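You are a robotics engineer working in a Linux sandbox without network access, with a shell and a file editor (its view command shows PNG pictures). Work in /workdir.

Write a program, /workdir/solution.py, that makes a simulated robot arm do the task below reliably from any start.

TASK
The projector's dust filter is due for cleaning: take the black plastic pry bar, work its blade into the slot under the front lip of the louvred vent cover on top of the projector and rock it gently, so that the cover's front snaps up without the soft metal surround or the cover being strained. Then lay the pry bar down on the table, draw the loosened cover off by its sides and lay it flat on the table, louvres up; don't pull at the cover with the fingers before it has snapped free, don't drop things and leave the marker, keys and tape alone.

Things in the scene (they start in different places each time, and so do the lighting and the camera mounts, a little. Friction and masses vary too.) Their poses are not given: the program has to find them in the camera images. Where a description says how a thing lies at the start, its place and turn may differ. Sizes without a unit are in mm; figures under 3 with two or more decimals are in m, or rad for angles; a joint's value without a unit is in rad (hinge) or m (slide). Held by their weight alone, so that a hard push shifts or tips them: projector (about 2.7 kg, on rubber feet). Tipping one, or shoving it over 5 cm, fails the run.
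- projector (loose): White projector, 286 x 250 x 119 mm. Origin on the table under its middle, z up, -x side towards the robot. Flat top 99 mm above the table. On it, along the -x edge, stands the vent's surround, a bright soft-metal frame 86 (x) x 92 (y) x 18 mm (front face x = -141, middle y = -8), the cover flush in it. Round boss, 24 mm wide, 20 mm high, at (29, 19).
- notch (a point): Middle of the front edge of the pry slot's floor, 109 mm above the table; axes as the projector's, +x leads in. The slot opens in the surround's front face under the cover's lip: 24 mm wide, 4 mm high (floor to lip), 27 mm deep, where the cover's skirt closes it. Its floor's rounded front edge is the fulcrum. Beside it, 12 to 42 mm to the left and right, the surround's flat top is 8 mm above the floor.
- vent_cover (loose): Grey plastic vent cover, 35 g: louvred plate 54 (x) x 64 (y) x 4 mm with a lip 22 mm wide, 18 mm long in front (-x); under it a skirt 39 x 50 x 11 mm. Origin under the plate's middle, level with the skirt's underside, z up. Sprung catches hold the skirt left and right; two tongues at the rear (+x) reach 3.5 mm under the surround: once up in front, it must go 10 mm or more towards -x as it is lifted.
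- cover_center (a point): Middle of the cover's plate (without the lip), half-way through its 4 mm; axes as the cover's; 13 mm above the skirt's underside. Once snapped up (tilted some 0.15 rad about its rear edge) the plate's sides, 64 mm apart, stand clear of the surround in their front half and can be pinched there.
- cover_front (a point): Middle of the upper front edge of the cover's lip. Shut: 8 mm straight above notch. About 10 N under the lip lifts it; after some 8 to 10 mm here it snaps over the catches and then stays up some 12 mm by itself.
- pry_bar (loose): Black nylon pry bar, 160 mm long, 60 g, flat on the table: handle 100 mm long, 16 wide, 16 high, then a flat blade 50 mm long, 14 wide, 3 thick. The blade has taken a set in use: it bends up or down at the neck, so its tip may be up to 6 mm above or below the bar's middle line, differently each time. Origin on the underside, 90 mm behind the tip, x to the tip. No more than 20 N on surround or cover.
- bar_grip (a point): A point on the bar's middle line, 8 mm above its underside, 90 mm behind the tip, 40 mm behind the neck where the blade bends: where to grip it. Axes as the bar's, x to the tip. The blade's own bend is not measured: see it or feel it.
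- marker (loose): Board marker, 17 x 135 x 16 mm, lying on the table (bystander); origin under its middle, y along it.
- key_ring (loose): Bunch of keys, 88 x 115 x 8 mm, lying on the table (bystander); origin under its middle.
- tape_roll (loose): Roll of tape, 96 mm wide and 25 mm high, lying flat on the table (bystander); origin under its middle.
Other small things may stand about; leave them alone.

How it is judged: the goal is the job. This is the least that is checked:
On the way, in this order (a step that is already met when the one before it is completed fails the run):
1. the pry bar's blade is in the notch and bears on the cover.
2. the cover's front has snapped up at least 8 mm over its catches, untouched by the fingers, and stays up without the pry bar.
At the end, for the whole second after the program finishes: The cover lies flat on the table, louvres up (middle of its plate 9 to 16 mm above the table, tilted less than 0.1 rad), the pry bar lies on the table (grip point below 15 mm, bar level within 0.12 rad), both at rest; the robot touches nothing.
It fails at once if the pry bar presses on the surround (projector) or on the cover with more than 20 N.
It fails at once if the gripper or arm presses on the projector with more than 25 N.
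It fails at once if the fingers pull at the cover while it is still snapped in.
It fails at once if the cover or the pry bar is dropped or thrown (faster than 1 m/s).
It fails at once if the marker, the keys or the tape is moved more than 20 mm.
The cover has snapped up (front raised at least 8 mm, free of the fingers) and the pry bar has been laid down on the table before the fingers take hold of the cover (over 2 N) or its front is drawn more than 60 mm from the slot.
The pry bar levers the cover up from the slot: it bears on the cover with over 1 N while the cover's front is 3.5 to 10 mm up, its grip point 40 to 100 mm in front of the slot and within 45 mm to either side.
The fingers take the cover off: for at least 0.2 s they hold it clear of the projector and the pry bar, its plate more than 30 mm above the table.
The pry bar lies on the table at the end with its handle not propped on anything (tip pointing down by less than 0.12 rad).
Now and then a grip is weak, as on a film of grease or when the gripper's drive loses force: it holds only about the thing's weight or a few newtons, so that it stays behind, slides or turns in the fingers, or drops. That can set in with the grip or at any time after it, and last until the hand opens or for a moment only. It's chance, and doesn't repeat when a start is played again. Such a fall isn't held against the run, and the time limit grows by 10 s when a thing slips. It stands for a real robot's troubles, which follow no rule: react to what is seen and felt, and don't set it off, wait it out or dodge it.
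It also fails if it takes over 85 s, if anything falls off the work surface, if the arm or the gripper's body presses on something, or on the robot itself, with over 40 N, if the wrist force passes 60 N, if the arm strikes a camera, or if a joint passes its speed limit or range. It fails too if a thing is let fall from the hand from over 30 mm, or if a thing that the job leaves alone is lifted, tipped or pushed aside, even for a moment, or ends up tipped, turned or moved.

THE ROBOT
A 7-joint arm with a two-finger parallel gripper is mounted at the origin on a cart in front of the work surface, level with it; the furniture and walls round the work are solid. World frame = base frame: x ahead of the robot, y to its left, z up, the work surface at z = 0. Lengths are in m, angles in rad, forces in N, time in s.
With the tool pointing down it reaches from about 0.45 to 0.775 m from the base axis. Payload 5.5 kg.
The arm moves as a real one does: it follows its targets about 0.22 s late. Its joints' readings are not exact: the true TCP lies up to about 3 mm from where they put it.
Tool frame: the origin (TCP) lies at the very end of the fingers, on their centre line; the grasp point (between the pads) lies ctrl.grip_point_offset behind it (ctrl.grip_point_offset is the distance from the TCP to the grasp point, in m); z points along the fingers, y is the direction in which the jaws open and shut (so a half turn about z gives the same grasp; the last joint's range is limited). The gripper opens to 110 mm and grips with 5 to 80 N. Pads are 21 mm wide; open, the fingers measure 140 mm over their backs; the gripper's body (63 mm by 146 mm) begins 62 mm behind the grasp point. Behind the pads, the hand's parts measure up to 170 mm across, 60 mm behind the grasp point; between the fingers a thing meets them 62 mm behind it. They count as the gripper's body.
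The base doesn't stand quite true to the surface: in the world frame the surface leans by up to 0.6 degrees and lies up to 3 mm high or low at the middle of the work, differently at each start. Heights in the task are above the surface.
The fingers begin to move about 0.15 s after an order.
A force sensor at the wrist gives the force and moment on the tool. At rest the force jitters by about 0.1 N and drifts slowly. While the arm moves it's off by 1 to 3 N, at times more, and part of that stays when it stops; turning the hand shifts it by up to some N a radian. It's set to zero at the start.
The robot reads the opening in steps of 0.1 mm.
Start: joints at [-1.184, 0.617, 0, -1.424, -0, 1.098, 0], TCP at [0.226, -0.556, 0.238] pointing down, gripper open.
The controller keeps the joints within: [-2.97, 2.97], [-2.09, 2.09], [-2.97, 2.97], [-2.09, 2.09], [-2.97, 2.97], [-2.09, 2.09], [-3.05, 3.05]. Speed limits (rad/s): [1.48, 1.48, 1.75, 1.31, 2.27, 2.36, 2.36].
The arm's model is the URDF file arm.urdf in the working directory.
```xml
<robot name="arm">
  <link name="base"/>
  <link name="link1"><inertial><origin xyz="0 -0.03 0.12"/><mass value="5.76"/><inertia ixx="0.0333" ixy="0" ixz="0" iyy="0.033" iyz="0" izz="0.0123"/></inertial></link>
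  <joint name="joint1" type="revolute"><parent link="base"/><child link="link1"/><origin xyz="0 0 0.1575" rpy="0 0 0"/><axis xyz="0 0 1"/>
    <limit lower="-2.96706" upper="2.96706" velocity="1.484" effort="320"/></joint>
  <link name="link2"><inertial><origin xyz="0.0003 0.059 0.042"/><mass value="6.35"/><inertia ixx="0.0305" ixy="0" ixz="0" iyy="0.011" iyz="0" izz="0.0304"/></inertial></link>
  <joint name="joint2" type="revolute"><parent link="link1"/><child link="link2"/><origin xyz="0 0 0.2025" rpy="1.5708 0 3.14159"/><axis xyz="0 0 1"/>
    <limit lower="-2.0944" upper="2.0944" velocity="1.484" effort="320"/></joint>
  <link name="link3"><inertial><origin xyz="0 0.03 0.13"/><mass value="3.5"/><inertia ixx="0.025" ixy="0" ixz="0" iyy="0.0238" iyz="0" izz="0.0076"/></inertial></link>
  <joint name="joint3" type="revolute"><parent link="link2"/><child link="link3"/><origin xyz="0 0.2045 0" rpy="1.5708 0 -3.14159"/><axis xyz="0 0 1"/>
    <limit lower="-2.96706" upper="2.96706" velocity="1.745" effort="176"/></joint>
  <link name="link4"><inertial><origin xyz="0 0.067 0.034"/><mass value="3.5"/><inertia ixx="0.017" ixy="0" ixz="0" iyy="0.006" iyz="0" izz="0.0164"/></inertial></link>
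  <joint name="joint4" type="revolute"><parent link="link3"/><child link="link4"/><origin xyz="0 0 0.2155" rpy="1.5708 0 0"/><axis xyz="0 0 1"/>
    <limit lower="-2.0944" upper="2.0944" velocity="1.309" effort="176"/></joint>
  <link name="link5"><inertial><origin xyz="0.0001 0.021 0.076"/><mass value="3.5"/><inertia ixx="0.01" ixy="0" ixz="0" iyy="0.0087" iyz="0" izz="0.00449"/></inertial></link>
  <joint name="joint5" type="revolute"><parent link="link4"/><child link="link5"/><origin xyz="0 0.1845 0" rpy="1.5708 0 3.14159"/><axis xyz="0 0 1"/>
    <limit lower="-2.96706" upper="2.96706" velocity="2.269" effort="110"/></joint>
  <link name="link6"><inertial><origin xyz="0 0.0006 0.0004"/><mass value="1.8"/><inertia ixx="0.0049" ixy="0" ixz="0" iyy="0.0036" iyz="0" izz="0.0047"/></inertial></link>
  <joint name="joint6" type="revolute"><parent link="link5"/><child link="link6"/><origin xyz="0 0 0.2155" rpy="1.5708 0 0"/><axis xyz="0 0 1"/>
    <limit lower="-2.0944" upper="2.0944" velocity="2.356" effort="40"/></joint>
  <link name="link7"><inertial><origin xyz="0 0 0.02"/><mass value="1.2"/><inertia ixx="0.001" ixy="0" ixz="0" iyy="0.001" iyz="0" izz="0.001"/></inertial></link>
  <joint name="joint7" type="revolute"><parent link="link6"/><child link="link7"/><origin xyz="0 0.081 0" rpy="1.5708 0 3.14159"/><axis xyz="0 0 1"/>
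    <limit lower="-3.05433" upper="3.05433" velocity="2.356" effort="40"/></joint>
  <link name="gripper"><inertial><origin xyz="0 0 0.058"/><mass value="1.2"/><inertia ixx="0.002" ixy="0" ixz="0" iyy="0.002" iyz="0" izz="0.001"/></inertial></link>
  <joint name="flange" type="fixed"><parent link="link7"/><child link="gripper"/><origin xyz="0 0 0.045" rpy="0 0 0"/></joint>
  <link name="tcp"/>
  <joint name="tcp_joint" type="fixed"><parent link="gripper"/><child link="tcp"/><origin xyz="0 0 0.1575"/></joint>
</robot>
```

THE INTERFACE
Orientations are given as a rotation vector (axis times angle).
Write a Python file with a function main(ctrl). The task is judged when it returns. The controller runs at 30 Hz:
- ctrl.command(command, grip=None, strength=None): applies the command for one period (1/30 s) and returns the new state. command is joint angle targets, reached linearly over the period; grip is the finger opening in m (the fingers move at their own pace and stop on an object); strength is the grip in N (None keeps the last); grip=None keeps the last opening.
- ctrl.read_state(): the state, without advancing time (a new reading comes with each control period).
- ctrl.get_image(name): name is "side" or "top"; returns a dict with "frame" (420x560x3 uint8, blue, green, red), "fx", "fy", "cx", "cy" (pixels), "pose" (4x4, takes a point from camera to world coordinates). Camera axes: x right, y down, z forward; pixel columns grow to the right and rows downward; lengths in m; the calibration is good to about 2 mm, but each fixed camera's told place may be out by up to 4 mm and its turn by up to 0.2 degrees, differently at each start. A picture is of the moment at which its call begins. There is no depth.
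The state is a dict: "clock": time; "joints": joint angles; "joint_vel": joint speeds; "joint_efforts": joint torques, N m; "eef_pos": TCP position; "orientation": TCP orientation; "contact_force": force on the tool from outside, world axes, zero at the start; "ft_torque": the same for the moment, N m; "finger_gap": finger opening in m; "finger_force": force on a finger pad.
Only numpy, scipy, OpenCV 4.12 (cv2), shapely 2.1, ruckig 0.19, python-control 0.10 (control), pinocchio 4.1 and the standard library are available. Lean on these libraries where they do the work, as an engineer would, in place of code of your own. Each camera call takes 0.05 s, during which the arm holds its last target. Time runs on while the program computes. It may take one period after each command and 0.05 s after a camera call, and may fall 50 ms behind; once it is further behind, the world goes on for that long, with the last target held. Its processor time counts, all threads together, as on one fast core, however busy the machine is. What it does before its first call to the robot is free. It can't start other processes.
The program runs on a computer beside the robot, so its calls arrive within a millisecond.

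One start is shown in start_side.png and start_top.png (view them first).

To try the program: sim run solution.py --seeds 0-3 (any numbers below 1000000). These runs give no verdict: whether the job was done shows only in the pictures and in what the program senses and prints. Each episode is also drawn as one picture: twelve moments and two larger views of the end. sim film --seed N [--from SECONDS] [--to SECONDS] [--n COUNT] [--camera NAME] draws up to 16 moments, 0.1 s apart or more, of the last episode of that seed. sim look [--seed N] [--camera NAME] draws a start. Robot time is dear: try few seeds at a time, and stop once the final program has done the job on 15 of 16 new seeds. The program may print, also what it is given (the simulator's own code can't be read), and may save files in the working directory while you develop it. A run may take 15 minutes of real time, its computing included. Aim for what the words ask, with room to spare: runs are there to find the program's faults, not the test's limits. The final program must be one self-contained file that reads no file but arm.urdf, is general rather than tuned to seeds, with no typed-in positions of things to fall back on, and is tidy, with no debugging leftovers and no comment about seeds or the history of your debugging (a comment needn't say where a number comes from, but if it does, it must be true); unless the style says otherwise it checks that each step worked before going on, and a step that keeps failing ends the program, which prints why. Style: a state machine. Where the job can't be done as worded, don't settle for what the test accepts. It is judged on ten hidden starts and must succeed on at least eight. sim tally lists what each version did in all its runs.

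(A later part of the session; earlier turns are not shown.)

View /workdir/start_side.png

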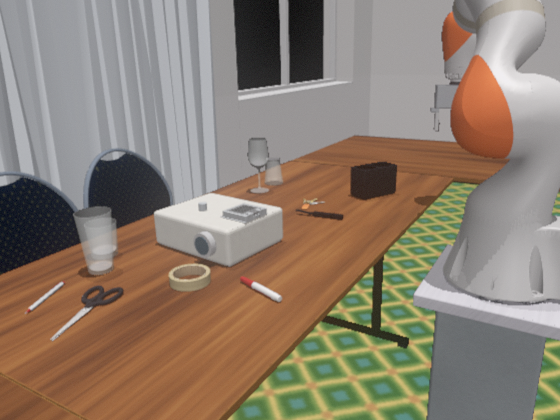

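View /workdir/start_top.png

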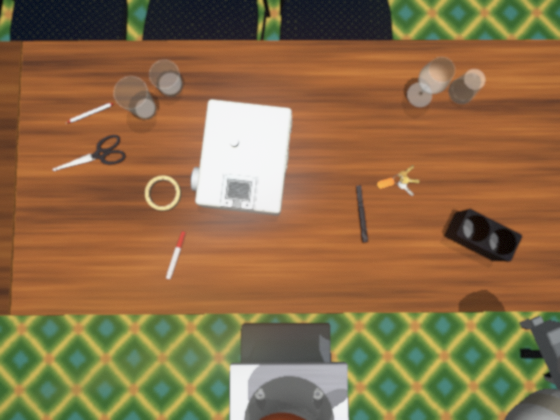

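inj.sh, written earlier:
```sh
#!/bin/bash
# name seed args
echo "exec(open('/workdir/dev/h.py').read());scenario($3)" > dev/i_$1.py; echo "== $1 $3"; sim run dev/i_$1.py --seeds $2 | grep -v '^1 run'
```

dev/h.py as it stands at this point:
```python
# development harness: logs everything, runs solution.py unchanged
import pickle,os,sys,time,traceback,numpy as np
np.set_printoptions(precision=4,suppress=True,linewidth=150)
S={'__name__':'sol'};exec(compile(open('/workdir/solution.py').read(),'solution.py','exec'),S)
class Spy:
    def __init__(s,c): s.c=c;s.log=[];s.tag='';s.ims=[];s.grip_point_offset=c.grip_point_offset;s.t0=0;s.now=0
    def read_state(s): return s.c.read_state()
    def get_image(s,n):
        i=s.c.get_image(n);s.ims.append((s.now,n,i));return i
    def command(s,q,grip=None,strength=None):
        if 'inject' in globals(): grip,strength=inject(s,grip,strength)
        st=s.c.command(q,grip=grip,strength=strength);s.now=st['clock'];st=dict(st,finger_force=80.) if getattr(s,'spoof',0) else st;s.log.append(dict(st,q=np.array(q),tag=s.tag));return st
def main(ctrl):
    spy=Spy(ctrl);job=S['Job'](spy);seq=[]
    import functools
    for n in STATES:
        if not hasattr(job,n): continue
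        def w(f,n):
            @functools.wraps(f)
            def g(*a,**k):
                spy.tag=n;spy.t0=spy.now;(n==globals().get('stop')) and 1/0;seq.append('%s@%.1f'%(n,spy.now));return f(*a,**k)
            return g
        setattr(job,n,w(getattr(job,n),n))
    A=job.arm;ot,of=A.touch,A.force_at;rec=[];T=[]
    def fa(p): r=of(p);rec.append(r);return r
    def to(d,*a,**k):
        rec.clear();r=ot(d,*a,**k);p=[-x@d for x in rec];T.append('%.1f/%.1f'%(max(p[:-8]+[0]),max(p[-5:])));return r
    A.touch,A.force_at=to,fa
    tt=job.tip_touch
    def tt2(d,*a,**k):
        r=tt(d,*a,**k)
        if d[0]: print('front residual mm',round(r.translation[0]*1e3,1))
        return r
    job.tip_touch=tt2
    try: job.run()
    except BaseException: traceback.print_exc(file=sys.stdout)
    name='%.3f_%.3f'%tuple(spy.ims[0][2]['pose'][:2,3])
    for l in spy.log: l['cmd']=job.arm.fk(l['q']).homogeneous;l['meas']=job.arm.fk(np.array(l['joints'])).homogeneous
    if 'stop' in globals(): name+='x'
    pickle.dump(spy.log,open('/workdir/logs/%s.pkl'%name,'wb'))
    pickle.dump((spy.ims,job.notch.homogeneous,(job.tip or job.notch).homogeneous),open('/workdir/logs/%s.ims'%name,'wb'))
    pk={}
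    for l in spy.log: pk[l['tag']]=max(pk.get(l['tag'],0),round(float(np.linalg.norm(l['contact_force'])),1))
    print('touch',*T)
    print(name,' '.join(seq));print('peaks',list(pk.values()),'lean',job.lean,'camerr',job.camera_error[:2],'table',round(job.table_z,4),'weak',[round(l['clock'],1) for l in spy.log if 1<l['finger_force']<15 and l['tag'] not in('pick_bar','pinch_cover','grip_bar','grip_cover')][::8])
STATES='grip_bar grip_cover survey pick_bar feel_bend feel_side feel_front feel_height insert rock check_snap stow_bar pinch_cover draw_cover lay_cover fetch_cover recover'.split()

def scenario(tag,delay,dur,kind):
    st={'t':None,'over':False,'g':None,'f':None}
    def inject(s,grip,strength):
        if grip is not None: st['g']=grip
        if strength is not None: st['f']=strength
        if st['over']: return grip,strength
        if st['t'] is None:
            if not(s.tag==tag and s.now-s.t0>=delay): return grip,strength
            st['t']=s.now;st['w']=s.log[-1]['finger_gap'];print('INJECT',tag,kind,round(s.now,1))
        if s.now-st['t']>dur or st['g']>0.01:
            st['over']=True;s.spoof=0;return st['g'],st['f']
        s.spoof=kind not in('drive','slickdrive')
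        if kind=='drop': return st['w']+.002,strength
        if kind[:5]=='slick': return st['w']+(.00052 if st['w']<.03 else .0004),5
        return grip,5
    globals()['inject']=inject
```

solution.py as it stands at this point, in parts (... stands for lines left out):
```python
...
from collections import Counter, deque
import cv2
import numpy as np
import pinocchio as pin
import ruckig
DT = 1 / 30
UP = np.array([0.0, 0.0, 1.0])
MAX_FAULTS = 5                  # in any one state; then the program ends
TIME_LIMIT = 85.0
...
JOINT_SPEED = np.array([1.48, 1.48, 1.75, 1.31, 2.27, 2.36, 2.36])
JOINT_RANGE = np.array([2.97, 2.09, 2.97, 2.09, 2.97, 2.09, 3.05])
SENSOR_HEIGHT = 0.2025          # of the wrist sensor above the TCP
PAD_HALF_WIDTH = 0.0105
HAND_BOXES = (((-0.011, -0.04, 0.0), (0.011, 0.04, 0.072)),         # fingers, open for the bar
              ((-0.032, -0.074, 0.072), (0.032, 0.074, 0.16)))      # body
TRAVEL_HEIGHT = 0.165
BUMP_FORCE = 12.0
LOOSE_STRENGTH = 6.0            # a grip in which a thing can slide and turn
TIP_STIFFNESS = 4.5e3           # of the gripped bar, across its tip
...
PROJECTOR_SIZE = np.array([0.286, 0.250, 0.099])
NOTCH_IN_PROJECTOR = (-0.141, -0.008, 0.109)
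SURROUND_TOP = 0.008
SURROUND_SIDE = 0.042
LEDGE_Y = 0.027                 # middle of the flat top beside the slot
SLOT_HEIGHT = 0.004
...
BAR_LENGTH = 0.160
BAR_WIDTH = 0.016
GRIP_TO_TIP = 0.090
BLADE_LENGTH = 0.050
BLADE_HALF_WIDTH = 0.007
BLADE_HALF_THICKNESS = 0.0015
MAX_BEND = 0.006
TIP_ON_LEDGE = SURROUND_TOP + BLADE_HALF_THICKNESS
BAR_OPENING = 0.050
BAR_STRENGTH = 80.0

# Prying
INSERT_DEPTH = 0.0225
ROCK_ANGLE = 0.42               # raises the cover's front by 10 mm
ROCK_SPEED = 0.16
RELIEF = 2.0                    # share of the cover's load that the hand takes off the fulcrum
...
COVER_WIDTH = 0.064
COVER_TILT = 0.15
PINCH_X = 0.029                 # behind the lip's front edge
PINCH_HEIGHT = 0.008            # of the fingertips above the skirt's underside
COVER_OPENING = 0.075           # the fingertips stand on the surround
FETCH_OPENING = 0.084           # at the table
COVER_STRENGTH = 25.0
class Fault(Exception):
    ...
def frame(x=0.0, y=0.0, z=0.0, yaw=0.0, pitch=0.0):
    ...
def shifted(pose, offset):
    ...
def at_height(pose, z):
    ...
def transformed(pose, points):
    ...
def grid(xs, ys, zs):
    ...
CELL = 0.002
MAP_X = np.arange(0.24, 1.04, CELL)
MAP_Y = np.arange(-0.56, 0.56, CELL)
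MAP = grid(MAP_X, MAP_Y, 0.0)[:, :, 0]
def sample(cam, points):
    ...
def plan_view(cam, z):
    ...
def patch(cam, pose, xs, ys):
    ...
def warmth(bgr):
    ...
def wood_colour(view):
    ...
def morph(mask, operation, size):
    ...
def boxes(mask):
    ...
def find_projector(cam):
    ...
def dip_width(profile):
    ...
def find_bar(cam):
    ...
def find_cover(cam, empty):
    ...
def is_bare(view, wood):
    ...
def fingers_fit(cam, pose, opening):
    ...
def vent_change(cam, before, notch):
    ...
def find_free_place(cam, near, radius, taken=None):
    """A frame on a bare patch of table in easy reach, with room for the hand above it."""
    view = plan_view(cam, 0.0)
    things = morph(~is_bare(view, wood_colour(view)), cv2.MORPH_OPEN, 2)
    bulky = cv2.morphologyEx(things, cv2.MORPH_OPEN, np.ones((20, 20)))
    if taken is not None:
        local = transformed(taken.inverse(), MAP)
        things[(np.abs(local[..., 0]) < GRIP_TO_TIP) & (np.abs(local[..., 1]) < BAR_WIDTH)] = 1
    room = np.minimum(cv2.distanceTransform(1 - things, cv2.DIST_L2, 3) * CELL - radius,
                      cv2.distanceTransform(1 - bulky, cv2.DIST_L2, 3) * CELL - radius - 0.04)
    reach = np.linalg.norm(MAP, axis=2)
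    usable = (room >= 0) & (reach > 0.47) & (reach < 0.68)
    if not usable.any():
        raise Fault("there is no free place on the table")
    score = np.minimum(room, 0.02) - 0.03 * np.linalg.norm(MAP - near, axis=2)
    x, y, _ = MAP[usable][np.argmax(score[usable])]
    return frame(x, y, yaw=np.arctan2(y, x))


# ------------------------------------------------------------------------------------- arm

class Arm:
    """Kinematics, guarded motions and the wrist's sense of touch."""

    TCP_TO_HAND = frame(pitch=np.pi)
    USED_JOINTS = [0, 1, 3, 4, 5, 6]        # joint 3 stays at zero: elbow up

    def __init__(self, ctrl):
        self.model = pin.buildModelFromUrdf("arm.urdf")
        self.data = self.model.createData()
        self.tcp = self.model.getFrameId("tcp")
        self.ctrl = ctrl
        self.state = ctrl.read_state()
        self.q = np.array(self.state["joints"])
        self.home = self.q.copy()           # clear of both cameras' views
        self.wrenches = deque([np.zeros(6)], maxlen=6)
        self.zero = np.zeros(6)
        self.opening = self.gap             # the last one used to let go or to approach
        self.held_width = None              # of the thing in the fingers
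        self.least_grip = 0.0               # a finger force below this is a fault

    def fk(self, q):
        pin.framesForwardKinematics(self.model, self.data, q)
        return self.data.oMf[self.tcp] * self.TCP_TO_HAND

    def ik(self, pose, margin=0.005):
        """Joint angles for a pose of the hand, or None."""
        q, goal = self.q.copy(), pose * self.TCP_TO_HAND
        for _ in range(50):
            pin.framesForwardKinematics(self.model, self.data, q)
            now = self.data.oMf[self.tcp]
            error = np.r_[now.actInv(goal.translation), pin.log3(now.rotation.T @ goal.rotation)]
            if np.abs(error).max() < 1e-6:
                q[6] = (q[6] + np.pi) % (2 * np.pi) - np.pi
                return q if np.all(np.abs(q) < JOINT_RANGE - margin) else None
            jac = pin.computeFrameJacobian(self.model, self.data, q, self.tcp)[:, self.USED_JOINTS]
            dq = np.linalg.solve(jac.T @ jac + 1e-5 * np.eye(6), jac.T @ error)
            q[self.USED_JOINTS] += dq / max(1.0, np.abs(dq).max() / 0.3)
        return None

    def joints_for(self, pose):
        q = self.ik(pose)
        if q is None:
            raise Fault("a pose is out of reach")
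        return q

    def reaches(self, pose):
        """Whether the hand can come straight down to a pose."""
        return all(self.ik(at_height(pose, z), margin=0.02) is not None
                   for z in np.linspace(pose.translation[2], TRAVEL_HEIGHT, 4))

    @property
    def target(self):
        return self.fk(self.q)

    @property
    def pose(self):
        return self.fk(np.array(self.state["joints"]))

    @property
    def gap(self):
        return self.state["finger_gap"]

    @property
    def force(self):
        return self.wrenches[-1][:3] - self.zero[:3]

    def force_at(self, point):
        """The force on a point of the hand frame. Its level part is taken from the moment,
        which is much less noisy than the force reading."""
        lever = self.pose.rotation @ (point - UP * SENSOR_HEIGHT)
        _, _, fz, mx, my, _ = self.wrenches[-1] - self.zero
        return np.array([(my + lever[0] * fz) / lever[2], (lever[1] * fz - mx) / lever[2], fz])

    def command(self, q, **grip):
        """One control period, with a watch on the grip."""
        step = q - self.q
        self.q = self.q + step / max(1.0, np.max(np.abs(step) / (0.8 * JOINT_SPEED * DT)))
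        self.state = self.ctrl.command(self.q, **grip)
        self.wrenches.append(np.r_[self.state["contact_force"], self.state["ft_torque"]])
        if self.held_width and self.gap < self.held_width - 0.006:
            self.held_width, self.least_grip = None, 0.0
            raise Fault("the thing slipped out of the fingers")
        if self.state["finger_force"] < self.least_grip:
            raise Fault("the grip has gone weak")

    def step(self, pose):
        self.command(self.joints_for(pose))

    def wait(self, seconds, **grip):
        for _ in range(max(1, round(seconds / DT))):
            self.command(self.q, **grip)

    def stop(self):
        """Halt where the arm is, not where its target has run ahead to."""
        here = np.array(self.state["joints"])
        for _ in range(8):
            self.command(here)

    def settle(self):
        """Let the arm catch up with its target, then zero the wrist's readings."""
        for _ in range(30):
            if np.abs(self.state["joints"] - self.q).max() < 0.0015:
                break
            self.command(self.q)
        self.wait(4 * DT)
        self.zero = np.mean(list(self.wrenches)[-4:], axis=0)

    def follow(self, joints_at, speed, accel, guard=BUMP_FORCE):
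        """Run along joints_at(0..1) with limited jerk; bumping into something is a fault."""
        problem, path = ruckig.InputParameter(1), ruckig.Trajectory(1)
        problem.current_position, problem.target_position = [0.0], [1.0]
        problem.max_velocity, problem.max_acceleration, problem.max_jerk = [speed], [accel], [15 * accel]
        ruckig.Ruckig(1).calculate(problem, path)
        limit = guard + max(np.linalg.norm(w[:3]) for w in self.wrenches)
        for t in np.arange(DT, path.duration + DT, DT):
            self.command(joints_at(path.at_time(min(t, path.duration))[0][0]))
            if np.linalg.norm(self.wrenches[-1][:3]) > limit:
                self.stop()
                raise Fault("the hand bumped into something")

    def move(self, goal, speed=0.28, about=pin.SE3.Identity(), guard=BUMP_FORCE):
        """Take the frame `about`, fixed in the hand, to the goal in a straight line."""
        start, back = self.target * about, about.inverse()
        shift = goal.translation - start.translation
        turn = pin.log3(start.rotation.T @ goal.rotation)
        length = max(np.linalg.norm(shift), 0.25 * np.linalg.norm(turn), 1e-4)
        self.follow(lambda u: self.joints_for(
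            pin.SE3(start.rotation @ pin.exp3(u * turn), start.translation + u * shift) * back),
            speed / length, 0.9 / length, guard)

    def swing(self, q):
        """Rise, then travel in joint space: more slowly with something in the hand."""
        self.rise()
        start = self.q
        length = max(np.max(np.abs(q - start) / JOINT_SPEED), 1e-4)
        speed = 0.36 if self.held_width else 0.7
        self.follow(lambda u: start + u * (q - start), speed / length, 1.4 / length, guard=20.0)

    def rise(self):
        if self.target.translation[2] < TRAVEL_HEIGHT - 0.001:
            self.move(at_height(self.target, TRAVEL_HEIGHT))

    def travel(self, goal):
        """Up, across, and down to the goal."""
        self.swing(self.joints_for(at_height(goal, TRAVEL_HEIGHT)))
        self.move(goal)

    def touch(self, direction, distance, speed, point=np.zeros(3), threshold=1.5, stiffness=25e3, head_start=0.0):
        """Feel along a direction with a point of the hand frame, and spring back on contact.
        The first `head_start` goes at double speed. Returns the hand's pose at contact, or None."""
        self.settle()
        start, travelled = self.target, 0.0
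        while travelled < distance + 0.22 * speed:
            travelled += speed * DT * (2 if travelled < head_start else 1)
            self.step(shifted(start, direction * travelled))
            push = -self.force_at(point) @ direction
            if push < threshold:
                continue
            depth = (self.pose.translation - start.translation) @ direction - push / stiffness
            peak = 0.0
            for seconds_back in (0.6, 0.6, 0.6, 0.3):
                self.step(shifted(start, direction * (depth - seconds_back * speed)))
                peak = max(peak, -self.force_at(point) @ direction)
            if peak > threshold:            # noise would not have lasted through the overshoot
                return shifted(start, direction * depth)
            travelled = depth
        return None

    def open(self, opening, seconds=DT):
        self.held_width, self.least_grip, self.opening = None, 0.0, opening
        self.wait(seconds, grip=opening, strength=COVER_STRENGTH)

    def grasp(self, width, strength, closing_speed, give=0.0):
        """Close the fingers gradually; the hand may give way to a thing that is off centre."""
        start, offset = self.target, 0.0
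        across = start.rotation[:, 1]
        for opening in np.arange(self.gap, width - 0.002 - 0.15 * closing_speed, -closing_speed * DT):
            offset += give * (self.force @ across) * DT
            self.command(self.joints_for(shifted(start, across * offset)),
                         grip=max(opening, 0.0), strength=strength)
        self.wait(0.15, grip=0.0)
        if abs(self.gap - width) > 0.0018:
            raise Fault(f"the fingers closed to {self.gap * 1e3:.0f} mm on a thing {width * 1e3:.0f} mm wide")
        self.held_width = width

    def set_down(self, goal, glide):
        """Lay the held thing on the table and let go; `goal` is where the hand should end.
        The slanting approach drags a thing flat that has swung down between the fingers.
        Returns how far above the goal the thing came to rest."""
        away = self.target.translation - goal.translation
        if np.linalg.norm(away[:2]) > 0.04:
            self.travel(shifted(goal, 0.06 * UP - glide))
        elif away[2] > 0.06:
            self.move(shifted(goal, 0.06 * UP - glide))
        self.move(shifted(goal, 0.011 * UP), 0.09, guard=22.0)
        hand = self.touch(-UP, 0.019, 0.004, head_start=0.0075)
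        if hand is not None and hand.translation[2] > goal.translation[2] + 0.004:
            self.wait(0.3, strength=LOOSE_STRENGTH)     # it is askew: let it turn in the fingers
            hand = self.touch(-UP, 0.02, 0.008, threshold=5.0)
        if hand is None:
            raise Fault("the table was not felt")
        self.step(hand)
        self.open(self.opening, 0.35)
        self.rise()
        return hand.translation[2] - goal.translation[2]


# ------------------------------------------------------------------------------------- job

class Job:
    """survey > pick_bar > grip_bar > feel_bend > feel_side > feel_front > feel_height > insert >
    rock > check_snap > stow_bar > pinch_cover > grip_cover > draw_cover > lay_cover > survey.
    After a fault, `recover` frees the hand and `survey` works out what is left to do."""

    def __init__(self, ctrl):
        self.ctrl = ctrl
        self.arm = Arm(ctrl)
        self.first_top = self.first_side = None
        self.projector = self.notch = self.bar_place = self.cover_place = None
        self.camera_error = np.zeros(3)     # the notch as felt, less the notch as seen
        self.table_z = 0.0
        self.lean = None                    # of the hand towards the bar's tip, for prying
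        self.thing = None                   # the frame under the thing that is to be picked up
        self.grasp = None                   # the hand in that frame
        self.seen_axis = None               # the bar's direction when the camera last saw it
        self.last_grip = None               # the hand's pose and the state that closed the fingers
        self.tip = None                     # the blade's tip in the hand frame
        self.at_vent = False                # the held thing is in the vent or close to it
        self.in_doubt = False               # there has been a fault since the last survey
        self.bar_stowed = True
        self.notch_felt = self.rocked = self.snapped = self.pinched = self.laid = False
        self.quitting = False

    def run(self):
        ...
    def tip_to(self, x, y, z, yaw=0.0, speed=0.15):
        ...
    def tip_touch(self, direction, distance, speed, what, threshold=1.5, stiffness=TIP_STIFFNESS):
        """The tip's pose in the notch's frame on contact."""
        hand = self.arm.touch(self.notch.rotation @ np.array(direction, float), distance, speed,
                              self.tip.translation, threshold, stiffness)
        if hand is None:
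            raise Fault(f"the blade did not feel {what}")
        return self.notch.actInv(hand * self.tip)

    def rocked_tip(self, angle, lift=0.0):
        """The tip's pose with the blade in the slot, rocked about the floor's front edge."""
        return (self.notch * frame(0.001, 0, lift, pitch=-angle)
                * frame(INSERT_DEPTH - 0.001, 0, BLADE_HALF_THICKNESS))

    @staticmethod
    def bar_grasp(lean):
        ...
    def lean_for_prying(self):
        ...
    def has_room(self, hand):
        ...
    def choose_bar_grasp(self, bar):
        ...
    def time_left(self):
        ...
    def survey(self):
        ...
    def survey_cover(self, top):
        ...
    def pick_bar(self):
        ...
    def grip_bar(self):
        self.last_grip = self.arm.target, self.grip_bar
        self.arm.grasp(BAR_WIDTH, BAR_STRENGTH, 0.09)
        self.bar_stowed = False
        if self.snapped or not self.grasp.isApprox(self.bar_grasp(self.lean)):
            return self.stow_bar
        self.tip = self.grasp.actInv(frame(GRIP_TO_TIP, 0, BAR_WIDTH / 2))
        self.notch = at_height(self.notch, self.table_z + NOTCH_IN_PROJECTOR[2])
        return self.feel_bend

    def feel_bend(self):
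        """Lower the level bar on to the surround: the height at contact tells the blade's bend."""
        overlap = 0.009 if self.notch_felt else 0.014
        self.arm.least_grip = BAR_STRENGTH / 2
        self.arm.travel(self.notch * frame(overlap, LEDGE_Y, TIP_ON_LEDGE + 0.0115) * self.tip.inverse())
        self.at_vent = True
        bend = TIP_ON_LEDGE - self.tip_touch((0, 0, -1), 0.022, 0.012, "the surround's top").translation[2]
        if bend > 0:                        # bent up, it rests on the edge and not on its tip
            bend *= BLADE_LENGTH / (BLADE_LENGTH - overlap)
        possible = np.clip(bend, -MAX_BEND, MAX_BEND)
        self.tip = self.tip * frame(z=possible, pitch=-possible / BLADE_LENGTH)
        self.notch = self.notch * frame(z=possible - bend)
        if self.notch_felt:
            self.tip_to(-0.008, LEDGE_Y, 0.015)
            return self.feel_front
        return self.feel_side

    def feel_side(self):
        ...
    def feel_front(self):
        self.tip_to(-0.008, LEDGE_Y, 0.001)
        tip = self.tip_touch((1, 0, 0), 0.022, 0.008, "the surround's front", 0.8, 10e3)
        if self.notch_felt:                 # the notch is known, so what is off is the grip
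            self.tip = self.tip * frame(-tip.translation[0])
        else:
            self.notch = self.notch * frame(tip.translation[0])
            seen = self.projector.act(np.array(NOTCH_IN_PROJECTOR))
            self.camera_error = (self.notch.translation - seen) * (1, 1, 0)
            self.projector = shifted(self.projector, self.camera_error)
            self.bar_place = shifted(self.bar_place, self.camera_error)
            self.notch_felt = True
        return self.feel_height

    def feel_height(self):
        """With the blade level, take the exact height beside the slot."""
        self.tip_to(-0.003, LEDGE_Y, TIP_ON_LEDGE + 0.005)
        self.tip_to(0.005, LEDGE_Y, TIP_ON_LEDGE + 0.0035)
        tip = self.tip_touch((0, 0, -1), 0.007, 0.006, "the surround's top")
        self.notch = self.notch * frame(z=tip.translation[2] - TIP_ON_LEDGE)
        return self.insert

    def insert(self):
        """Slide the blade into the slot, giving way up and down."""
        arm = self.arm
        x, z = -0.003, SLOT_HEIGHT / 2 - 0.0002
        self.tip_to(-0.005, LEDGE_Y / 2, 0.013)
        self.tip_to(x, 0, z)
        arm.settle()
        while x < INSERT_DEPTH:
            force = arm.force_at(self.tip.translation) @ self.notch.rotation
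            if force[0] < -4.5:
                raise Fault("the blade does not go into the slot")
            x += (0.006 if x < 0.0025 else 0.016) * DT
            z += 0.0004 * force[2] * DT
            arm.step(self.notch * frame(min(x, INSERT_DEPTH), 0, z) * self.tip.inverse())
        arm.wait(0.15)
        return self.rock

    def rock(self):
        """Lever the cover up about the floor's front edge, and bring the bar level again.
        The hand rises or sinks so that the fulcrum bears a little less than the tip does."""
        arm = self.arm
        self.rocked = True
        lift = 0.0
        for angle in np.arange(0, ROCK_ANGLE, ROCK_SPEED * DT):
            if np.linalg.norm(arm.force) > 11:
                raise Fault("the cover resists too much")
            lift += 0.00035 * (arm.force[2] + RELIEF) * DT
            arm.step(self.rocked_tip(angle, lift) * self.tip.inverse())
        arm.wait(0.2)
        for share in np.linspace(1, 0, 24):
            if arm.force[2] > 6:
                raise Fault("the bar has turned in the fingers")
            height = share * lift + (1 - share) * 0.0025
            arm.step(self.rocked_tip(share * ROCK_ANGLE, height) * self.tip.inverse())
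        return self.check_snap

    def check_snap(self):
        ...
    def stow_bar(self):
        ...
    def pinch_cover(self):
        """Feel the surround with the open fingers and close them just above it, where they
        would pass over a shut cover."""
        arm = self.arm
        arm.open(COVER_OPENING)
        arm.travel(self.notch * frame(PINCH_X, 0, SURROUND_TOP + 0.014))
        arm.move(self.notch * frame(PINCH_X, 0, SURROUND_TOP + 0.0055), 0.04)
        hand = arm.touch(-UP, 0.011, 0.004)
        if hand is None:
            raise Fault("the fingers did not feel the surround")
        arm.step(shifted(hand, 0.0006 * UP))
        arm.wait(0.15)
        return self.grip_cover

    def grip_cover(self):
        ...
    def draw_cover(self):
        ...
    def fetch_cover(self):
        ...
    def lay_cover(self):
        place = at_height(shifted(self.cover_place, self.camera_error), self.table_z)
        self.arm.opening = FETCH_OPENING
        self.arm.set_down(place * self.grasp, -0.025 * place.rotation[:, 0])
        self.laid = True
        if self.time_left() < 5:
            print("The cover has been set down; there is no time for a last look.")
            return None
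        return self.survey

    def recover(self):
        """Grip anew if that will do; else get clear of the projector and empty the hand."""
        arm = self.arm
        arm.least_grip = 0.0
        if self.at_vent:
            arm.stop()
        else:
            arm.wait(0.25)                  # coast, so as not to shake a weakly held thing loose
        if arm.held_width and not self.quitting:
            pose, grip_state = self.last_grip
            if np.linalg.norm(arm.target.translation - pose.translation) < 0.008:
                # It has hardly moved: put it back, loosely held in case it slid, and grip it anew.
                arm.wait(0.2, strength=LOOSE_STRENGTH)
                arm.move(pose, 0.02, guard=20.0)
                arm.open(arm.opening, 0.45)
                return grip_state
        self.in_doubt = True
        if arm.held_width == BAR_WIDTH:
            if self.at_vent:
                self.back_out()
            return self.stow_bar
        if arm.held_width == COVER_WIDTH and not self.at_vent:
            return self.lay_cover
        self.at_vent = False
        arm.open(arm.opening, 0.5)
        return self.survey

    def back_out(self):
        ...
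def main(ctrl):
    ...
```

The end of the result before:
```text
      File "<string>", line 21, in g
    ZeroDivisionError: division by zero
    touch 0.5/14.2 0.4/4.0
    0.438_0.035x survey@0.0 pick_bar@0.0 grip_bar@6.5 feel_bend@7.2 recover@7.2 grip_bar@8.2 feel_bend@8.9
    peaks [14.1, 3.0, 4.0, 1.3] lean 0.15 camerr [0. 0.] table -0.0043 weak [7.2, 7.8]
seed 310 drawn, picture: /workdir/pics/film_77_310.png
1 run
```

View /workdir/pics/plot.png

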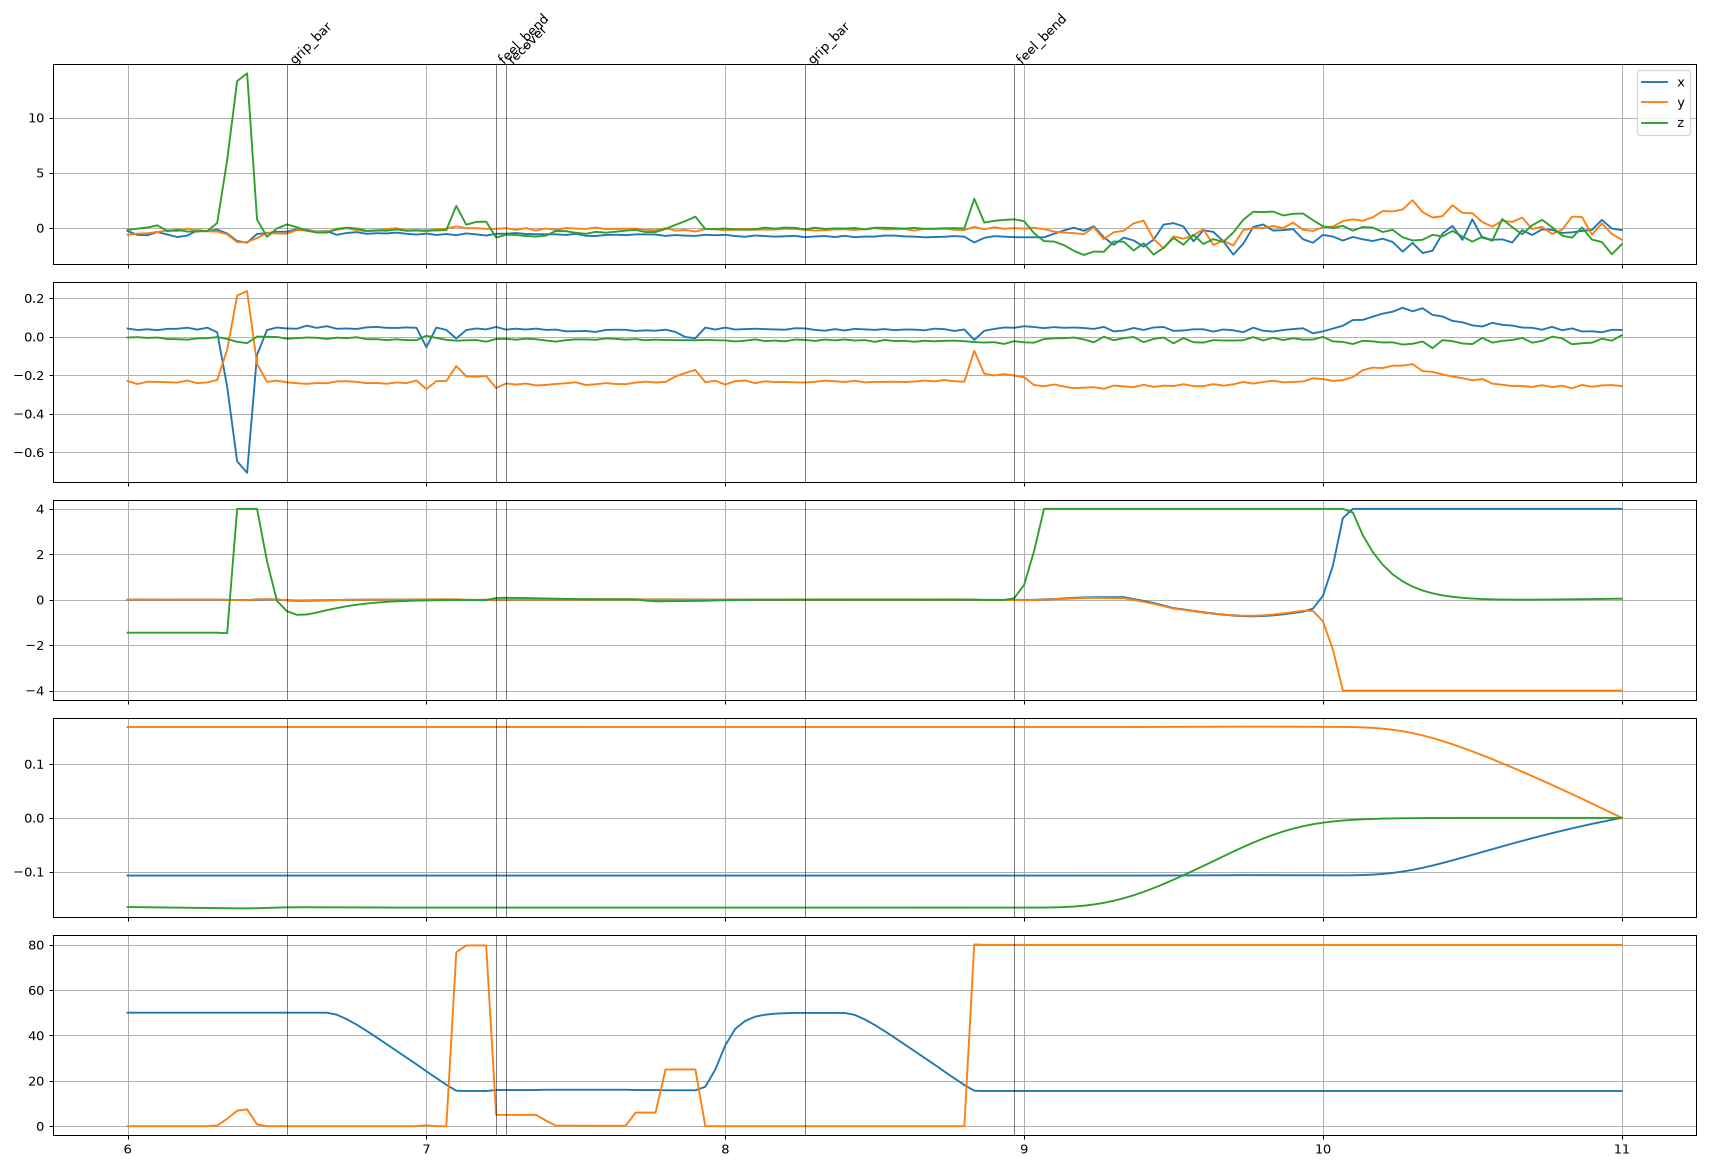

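```bash
cd /workdir; python3 - <<'E'
s=open('solution.py').read()
def rep(a,b,n=1):
    global s
    assert s.count(a)==n,a
    s=s.replace(a,b)
def between(a,b,new):
    global s
    i=s.index(a);j=s.index(b,i);s=s[:i]+new+s[j:]
between("    def open(self","    def grasp(",'''    def open(self, opening):
        self.held_width, self.least_grip, self.opening = None, 0.0, opening
        self.wait(DT, grip=opening)

    def let_go(self):
        self.open(self.opening)
        for _ in range(45):
            if self.gap > self.opening - 0.003:
                return
            self.wait(DT)
        raise Fault("the fingers do not open")

''')
rep("self.open(self.opening, 0.35)","self.let_go()")
rep("                arm.open(arm.opening, 0.45)","                arm.wait(0.2)\n                arm.let_go()")
rep("arm.open(arm.opening, 0.5)","arm.let_go()")
rep("self.touch(-UP, 0.019, 0.004","self.touch(-UP, 0.022, 0.004")
rep('''        self.notch = at_height(self.notch, self.table_z + NOTCH_IN_PROJECTOR[2])
''','''        if not self.notch_felt:
            self.notch = self.projector * frame(z=self.table_z) * frame(*NOTCH_IN_PROJECTOR)
''')
rep('''    def rocked_tip(''','''    def revise(self, bend, rise):
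        """Take the blade's tip to be bent further up, and the notch to lie higher."""
        self.tip = self.tip * frame(z=bend, pitch=-bend / BLADE_LENGTH)
        self.notch = self.notch * frame(z=rise)

    def rocked_tip(''')
rep('''"""Lower the level bar on to the surround: the height at contact tells the blade's bend."""''','''"""Lower the level bar on to the surround, for a first estimate of the blade's bend."""''')
rep("TIP_ON_LEDGE + 0.0115)","TIP_ON_LEDGE + 0.013)")
rep("(0, 0, -1), 0.022, 0.012,","(0, 0, -1), 0.028, 0.012,")
rep('''        self.tip = self.tip * frame(z=possible, pitch=-possible / BLADE_LENGTH)
        self.notch = self.notch * frame(z=possible - bend)
''','''        self.revise(possible, possible - bend)
''')
between("        if self.notch_felt:                 # the","    def insert(self)",'''        if self.notch_felt:                 # the notch is known, so what is off is the grip
            self.tip = self.tip * frame(-tip.translation[0])
            self.tip_to(-0.003, LEDGE_Y, TIP_ON_LEDGE + 0.005)
            return self.feel_height
        self.notch = self.notch * frame(tip.translation[0])
        return self.feel_neck

    def feel_neck(self):
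        """Rest the blade, tip up, on the surround's front edge close to its neck. There the bend
        hardly counts, which tells it apart from the slope of the table."""
        underside = frame(-NECK_TOUCH, 0, -BLADE_HALF_THICKNESS)
        self.tip_to(-0.004, LEDGE_Y, TIP_ON_LEDGE + 0.009)
        self.arm.move(self.notch * frame(0, LEDGE_Y, SURROUND_TOP + 0.007, pitch=-0.15), about=self.tip * underside)
        tip = self.tip_touch((0, 0, -1), 0.016, 0.008, "the surround's edge", stiffness=12e3)
        bend = ((tip * underside).translation[2] - SURROUND_TOP) * BLADE_LENGTH / NECK_TOUCH
        self.revise(bend, bend)

        seen = self.projector.act(np.array(NOTCH_IN_PROJECTOR))
        self.camera_error = (self.notch.translation - seen) * (1, 1, 0)
        self.projector = shifted(self.projector, self.camera_error)
        self.bar_place = shifted(self.bar_place, self.camera_error)
        self.notch_felt = True
        return self.feel_height

    def feel_height(self):
        """With the blade level, take the tip's exact height beside the slot."""
        self.tip_to(0.005, LEDGE_Y, TIP_ON_LEDGE + 0.0038)
        tip = self.tip_touch((0, 0, -1), 0.008, 0.006, "the surround's top")
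        error = tip.translation[2] - TIP_ON_LEDGE
        bend = -error * BLADE_LENGTH / NECK_TOUCH
        self.revise(bend, error + bend)
        return self.insert

''')
rep("BAR_OPENING =","NECK_TOUCH = 0.042              # from the tip to where the blade is felt near its neck\nBAR_OPENING =")
rep("SURROUND_TOP + 0.0055), 0.04)\n        hand = arm.touch(-UP, 0.011, 0.004)","SURROUND_TOP + 0.0045), 0.04)\n        hand = arm.touch(-UP, 0.013, 0.004)")
rep("        place = at_height(shifted(self.cover_place, self.camera_error), self.table_z)","        table_z = self.notch.translation[2] - NOTCH_IN_PROJECTOR[2]\n        place = at_height(shifted(self.cover_place, self.camera_error), table_z)")
between('    """survey > pick_bar','    def __init__(self, ctrl):\n        self.ctrl = ctrl\n        self.arm','''    """survey > pick_bar > grip_bar > feel_bend > feel_side > feel_front > feel_neck > feel_height >
    insert > rock > check_snap > stow_bar > pinch_cover > grip_cover > draw_cover > lay_cover > survey.
    After a fault, `recover` frees the hand and `survey` works out what is left to do."""

''')
rep("        self.table_z = 0.0\n","        self.table_z = 0.0                  # where the bar was picked up\n")
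open('solution.py','w').write(s)
s=open('dev/h.py').read()
s=s.replace("STATES='","STATES='feel_neck ").replace("    try: job.run()","""    rv=job.revise
    def rv2(b,r): print('revise %.1f %.1f'%(b*1e3,r*1e3),end='; ');rv(b,r)
    job.revise=rv2
    A0=job.arm.touch
    def t3(d,*a,**k):
        r=A0(d,*a,**k)
        if spy.tag=='pinch_cover' and r is not None: print('pinch z %.1f'%(job.notch.actInv(r).translation[2]*1e3-8))
        return r
    job.arm.touch=t3
    try: job.run()""")
open('dev/h.py','w').write(s)
E
(sim run dev/h.py --seeds 306 >A.txt &
dev/inj.sh B 310 "'feel_bend',0.1,.2,'slickdrive'" >B.txt &
dev/inj.sh C 103 "'insert',2.2,99,'drive'" >C.txt & wait); cat A.txt B.txt C.txt
```

```text
seed 306: ran (58.83 s, 0.07 s of it while the program computed)
  peaks (forces smoothed over 0.04 s; joint_speed as a share of its limit): {'wrist_N': 7.45, 'joint_speed': 0.7}
  printed:
    revise 5.1 0.0; front residual mm -0.2
    revise -5.7 -5.7; revise -1.2 -0.2; pinch z 0.6
    Done: the cover and the pry bar lie on the table.
    touch 0.2/8.3 0.4/3.6 0.1/2.8 0.1/5.3 0.4/5.4 0.4/2.2 0.3/2.5 0.6/0.8 0.7/7.9 0.2/8.1 0.7/2.1
    0.456_-0.019 survey@0.0 pick_bar@0.0 grip_bar@5.1 feel_bend@5.8 feel_side@11.5 feel_front@16.1 feel_neck@18.3 feel_height@21.6 insert@23.4 rock@26.9 check_snap@30.6 stow_bar@33.2 pinch_cover@41.4 grip_cover@45.6 draw_cover@46.6 lay_cover@49.1 survey@56.0
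    peaks [8.7, 0.7, 3.4, 3.2, 5.3, 4.9, 1.7, 1.5, 4.0, 2.4, 7.1, 8.3, 5.7, 2.6, 3.5, 4.5] lean 0.2 camerr [-0.0024 -0.0053] table 0.0046 weak []
seed 306 drawn, picture: /workdir/pics/film_78_306.png
1 run
== B 'feel_bend',0.1,.2,'slickdrive'
seed 310: ran (73.36 s, 0.06 s of it while the program computed)
  peaks (forces smoothed over 0.04 s; joint_speed as a share of its limit): {'wrist_N': 24.7, 'joint_speed': 0.7}
  printed:
    INJECT feel_bend slickdrive 7.3
    feel_bend: the grip has gone weak
    revise 4.5 0.0; front residual mm 3.8
    revise 0.3 0.3; revise -0.5 -0.1; pinch z 0.7
    Done: the cover and the pry bar lie on the table.
    touch 0.5/14.2 0.4/28.5 0.1/12.7 0.4/13.0 0.5/3.9 0.1/3.5 0.1/4.1 0.3/4.0 0.3/2.2 0.3/2.9 0.5/0.3 0.6/11.7 0.7/7.2 0.2/2.0
    0.438_0.035 survey@0.0 pick_bar@0.0 grip_bar@6.5 feel_bend@7.2 recover@7.4 stow_bar@7.6 survey@11.3 pick_bar@14.0 grip_bar@20.5 feel_bend@21.2 feel_side@26.5 feel_front@31.0 feel_neck@33.8 feel_height@36.4 insert@38.4 rock@41.9 check_snap@45.5 stow_bar@48.1 pinch_cover@56.0 grip_cover@60.0 draw_cover@61.0 lay_cover@63.5 survey@70.0
    peaks [14.1, 2.2, 4.0, 2.2, 28.2, 6.4, 3.4, 4.7, 3.7, 2.2, 1.7, 4.1, 2.8, 7.5, 9.5, 5.6, 2.5] lean 0.15 camerr [ 0.0003 -0.0041] table -0.0044 weak [7.4, 9.1, 9.3, 9.6, 9.9]
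seed 310 drawn, picture: /workdir/pics/film_79_310.png
== C 'insert',2.2,99,'drive'
seed 103: ran (85.85 s, 0.08 s of it while the program computed)
  peaks (forces smoothed over 0.04 s; joint_speed as a share of its limit): {'wrist_N': 8.73, 'joint_speed': 0.7}
  printed:
    revise -2.1 0.0; front residual mm 1.2
    revise -1.4 -1.4; revise -0.1 -0.0; INJECT insert drive 26.0
    insert: the grip has gone weak
    revise -3.6 0.0; front residual mm 1.6
    revise 0.0 0.0; pinch z 0.9
    The cover has been set down; there is no time for a last look.
    touch 0.3/6.9 0.6/4.3 0.1/3.1 0.2/5.4 0.6/5.4 0.4/2.8 0.9/9.9 0.8/7.7 0.6/3.4 0.1/4.5 0.5/2.1 0.2/3.0 0.2/0.3 0.6/10.9 0.7/9.8 0.7/3.4
    0.441_-0.004 survey@0.0 pick_bar@0.0 grip_bar@6.2 feel_bend@6.9 feel_side@11.4 feel_front@16.4 feel_neck@18.9 feel_height@21.7 insert@23.7 recover@26.0 stow_bar@26.9 survey@34.4 pick_bar@36.9 grip_bar@43.1 feel_bend@43.8 feel_front@48.5 feel_height@51.2 insert@53.0 rock@56.5 check_snap@60.1 stow_bar@62.7 pinch_cover@70.3 grip_cover@74.1 draw_cover@75.1 lay_cover@77.6
    peaks [7.2, 1.7, 4.3, 3.3, 5.3, 4.5, 2.2, 1.8, 1.7, 9.7, 5.2, 5.6, 2.1, 9.5, 10.5, 6.1, 3.6] lean 0.5000000000000001 camerr [-0.0041 -0.0129] table -0.0038 weak [26.0, 26.3, 26.5, 26.8, 27.1, 27.3, 27.6, 27.9, 28.1, 28.4, 28.7, 28.9, 29.2, 29.5, 29.7, 30.0, 30.3, 30.5, 30.8, 31.1, 31.3, 31.6, 31.9, 32.1, 32.4, 32.7, 32.9]
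seed 103 drawn, picture: /workdir/pics/film_80_103.png
```

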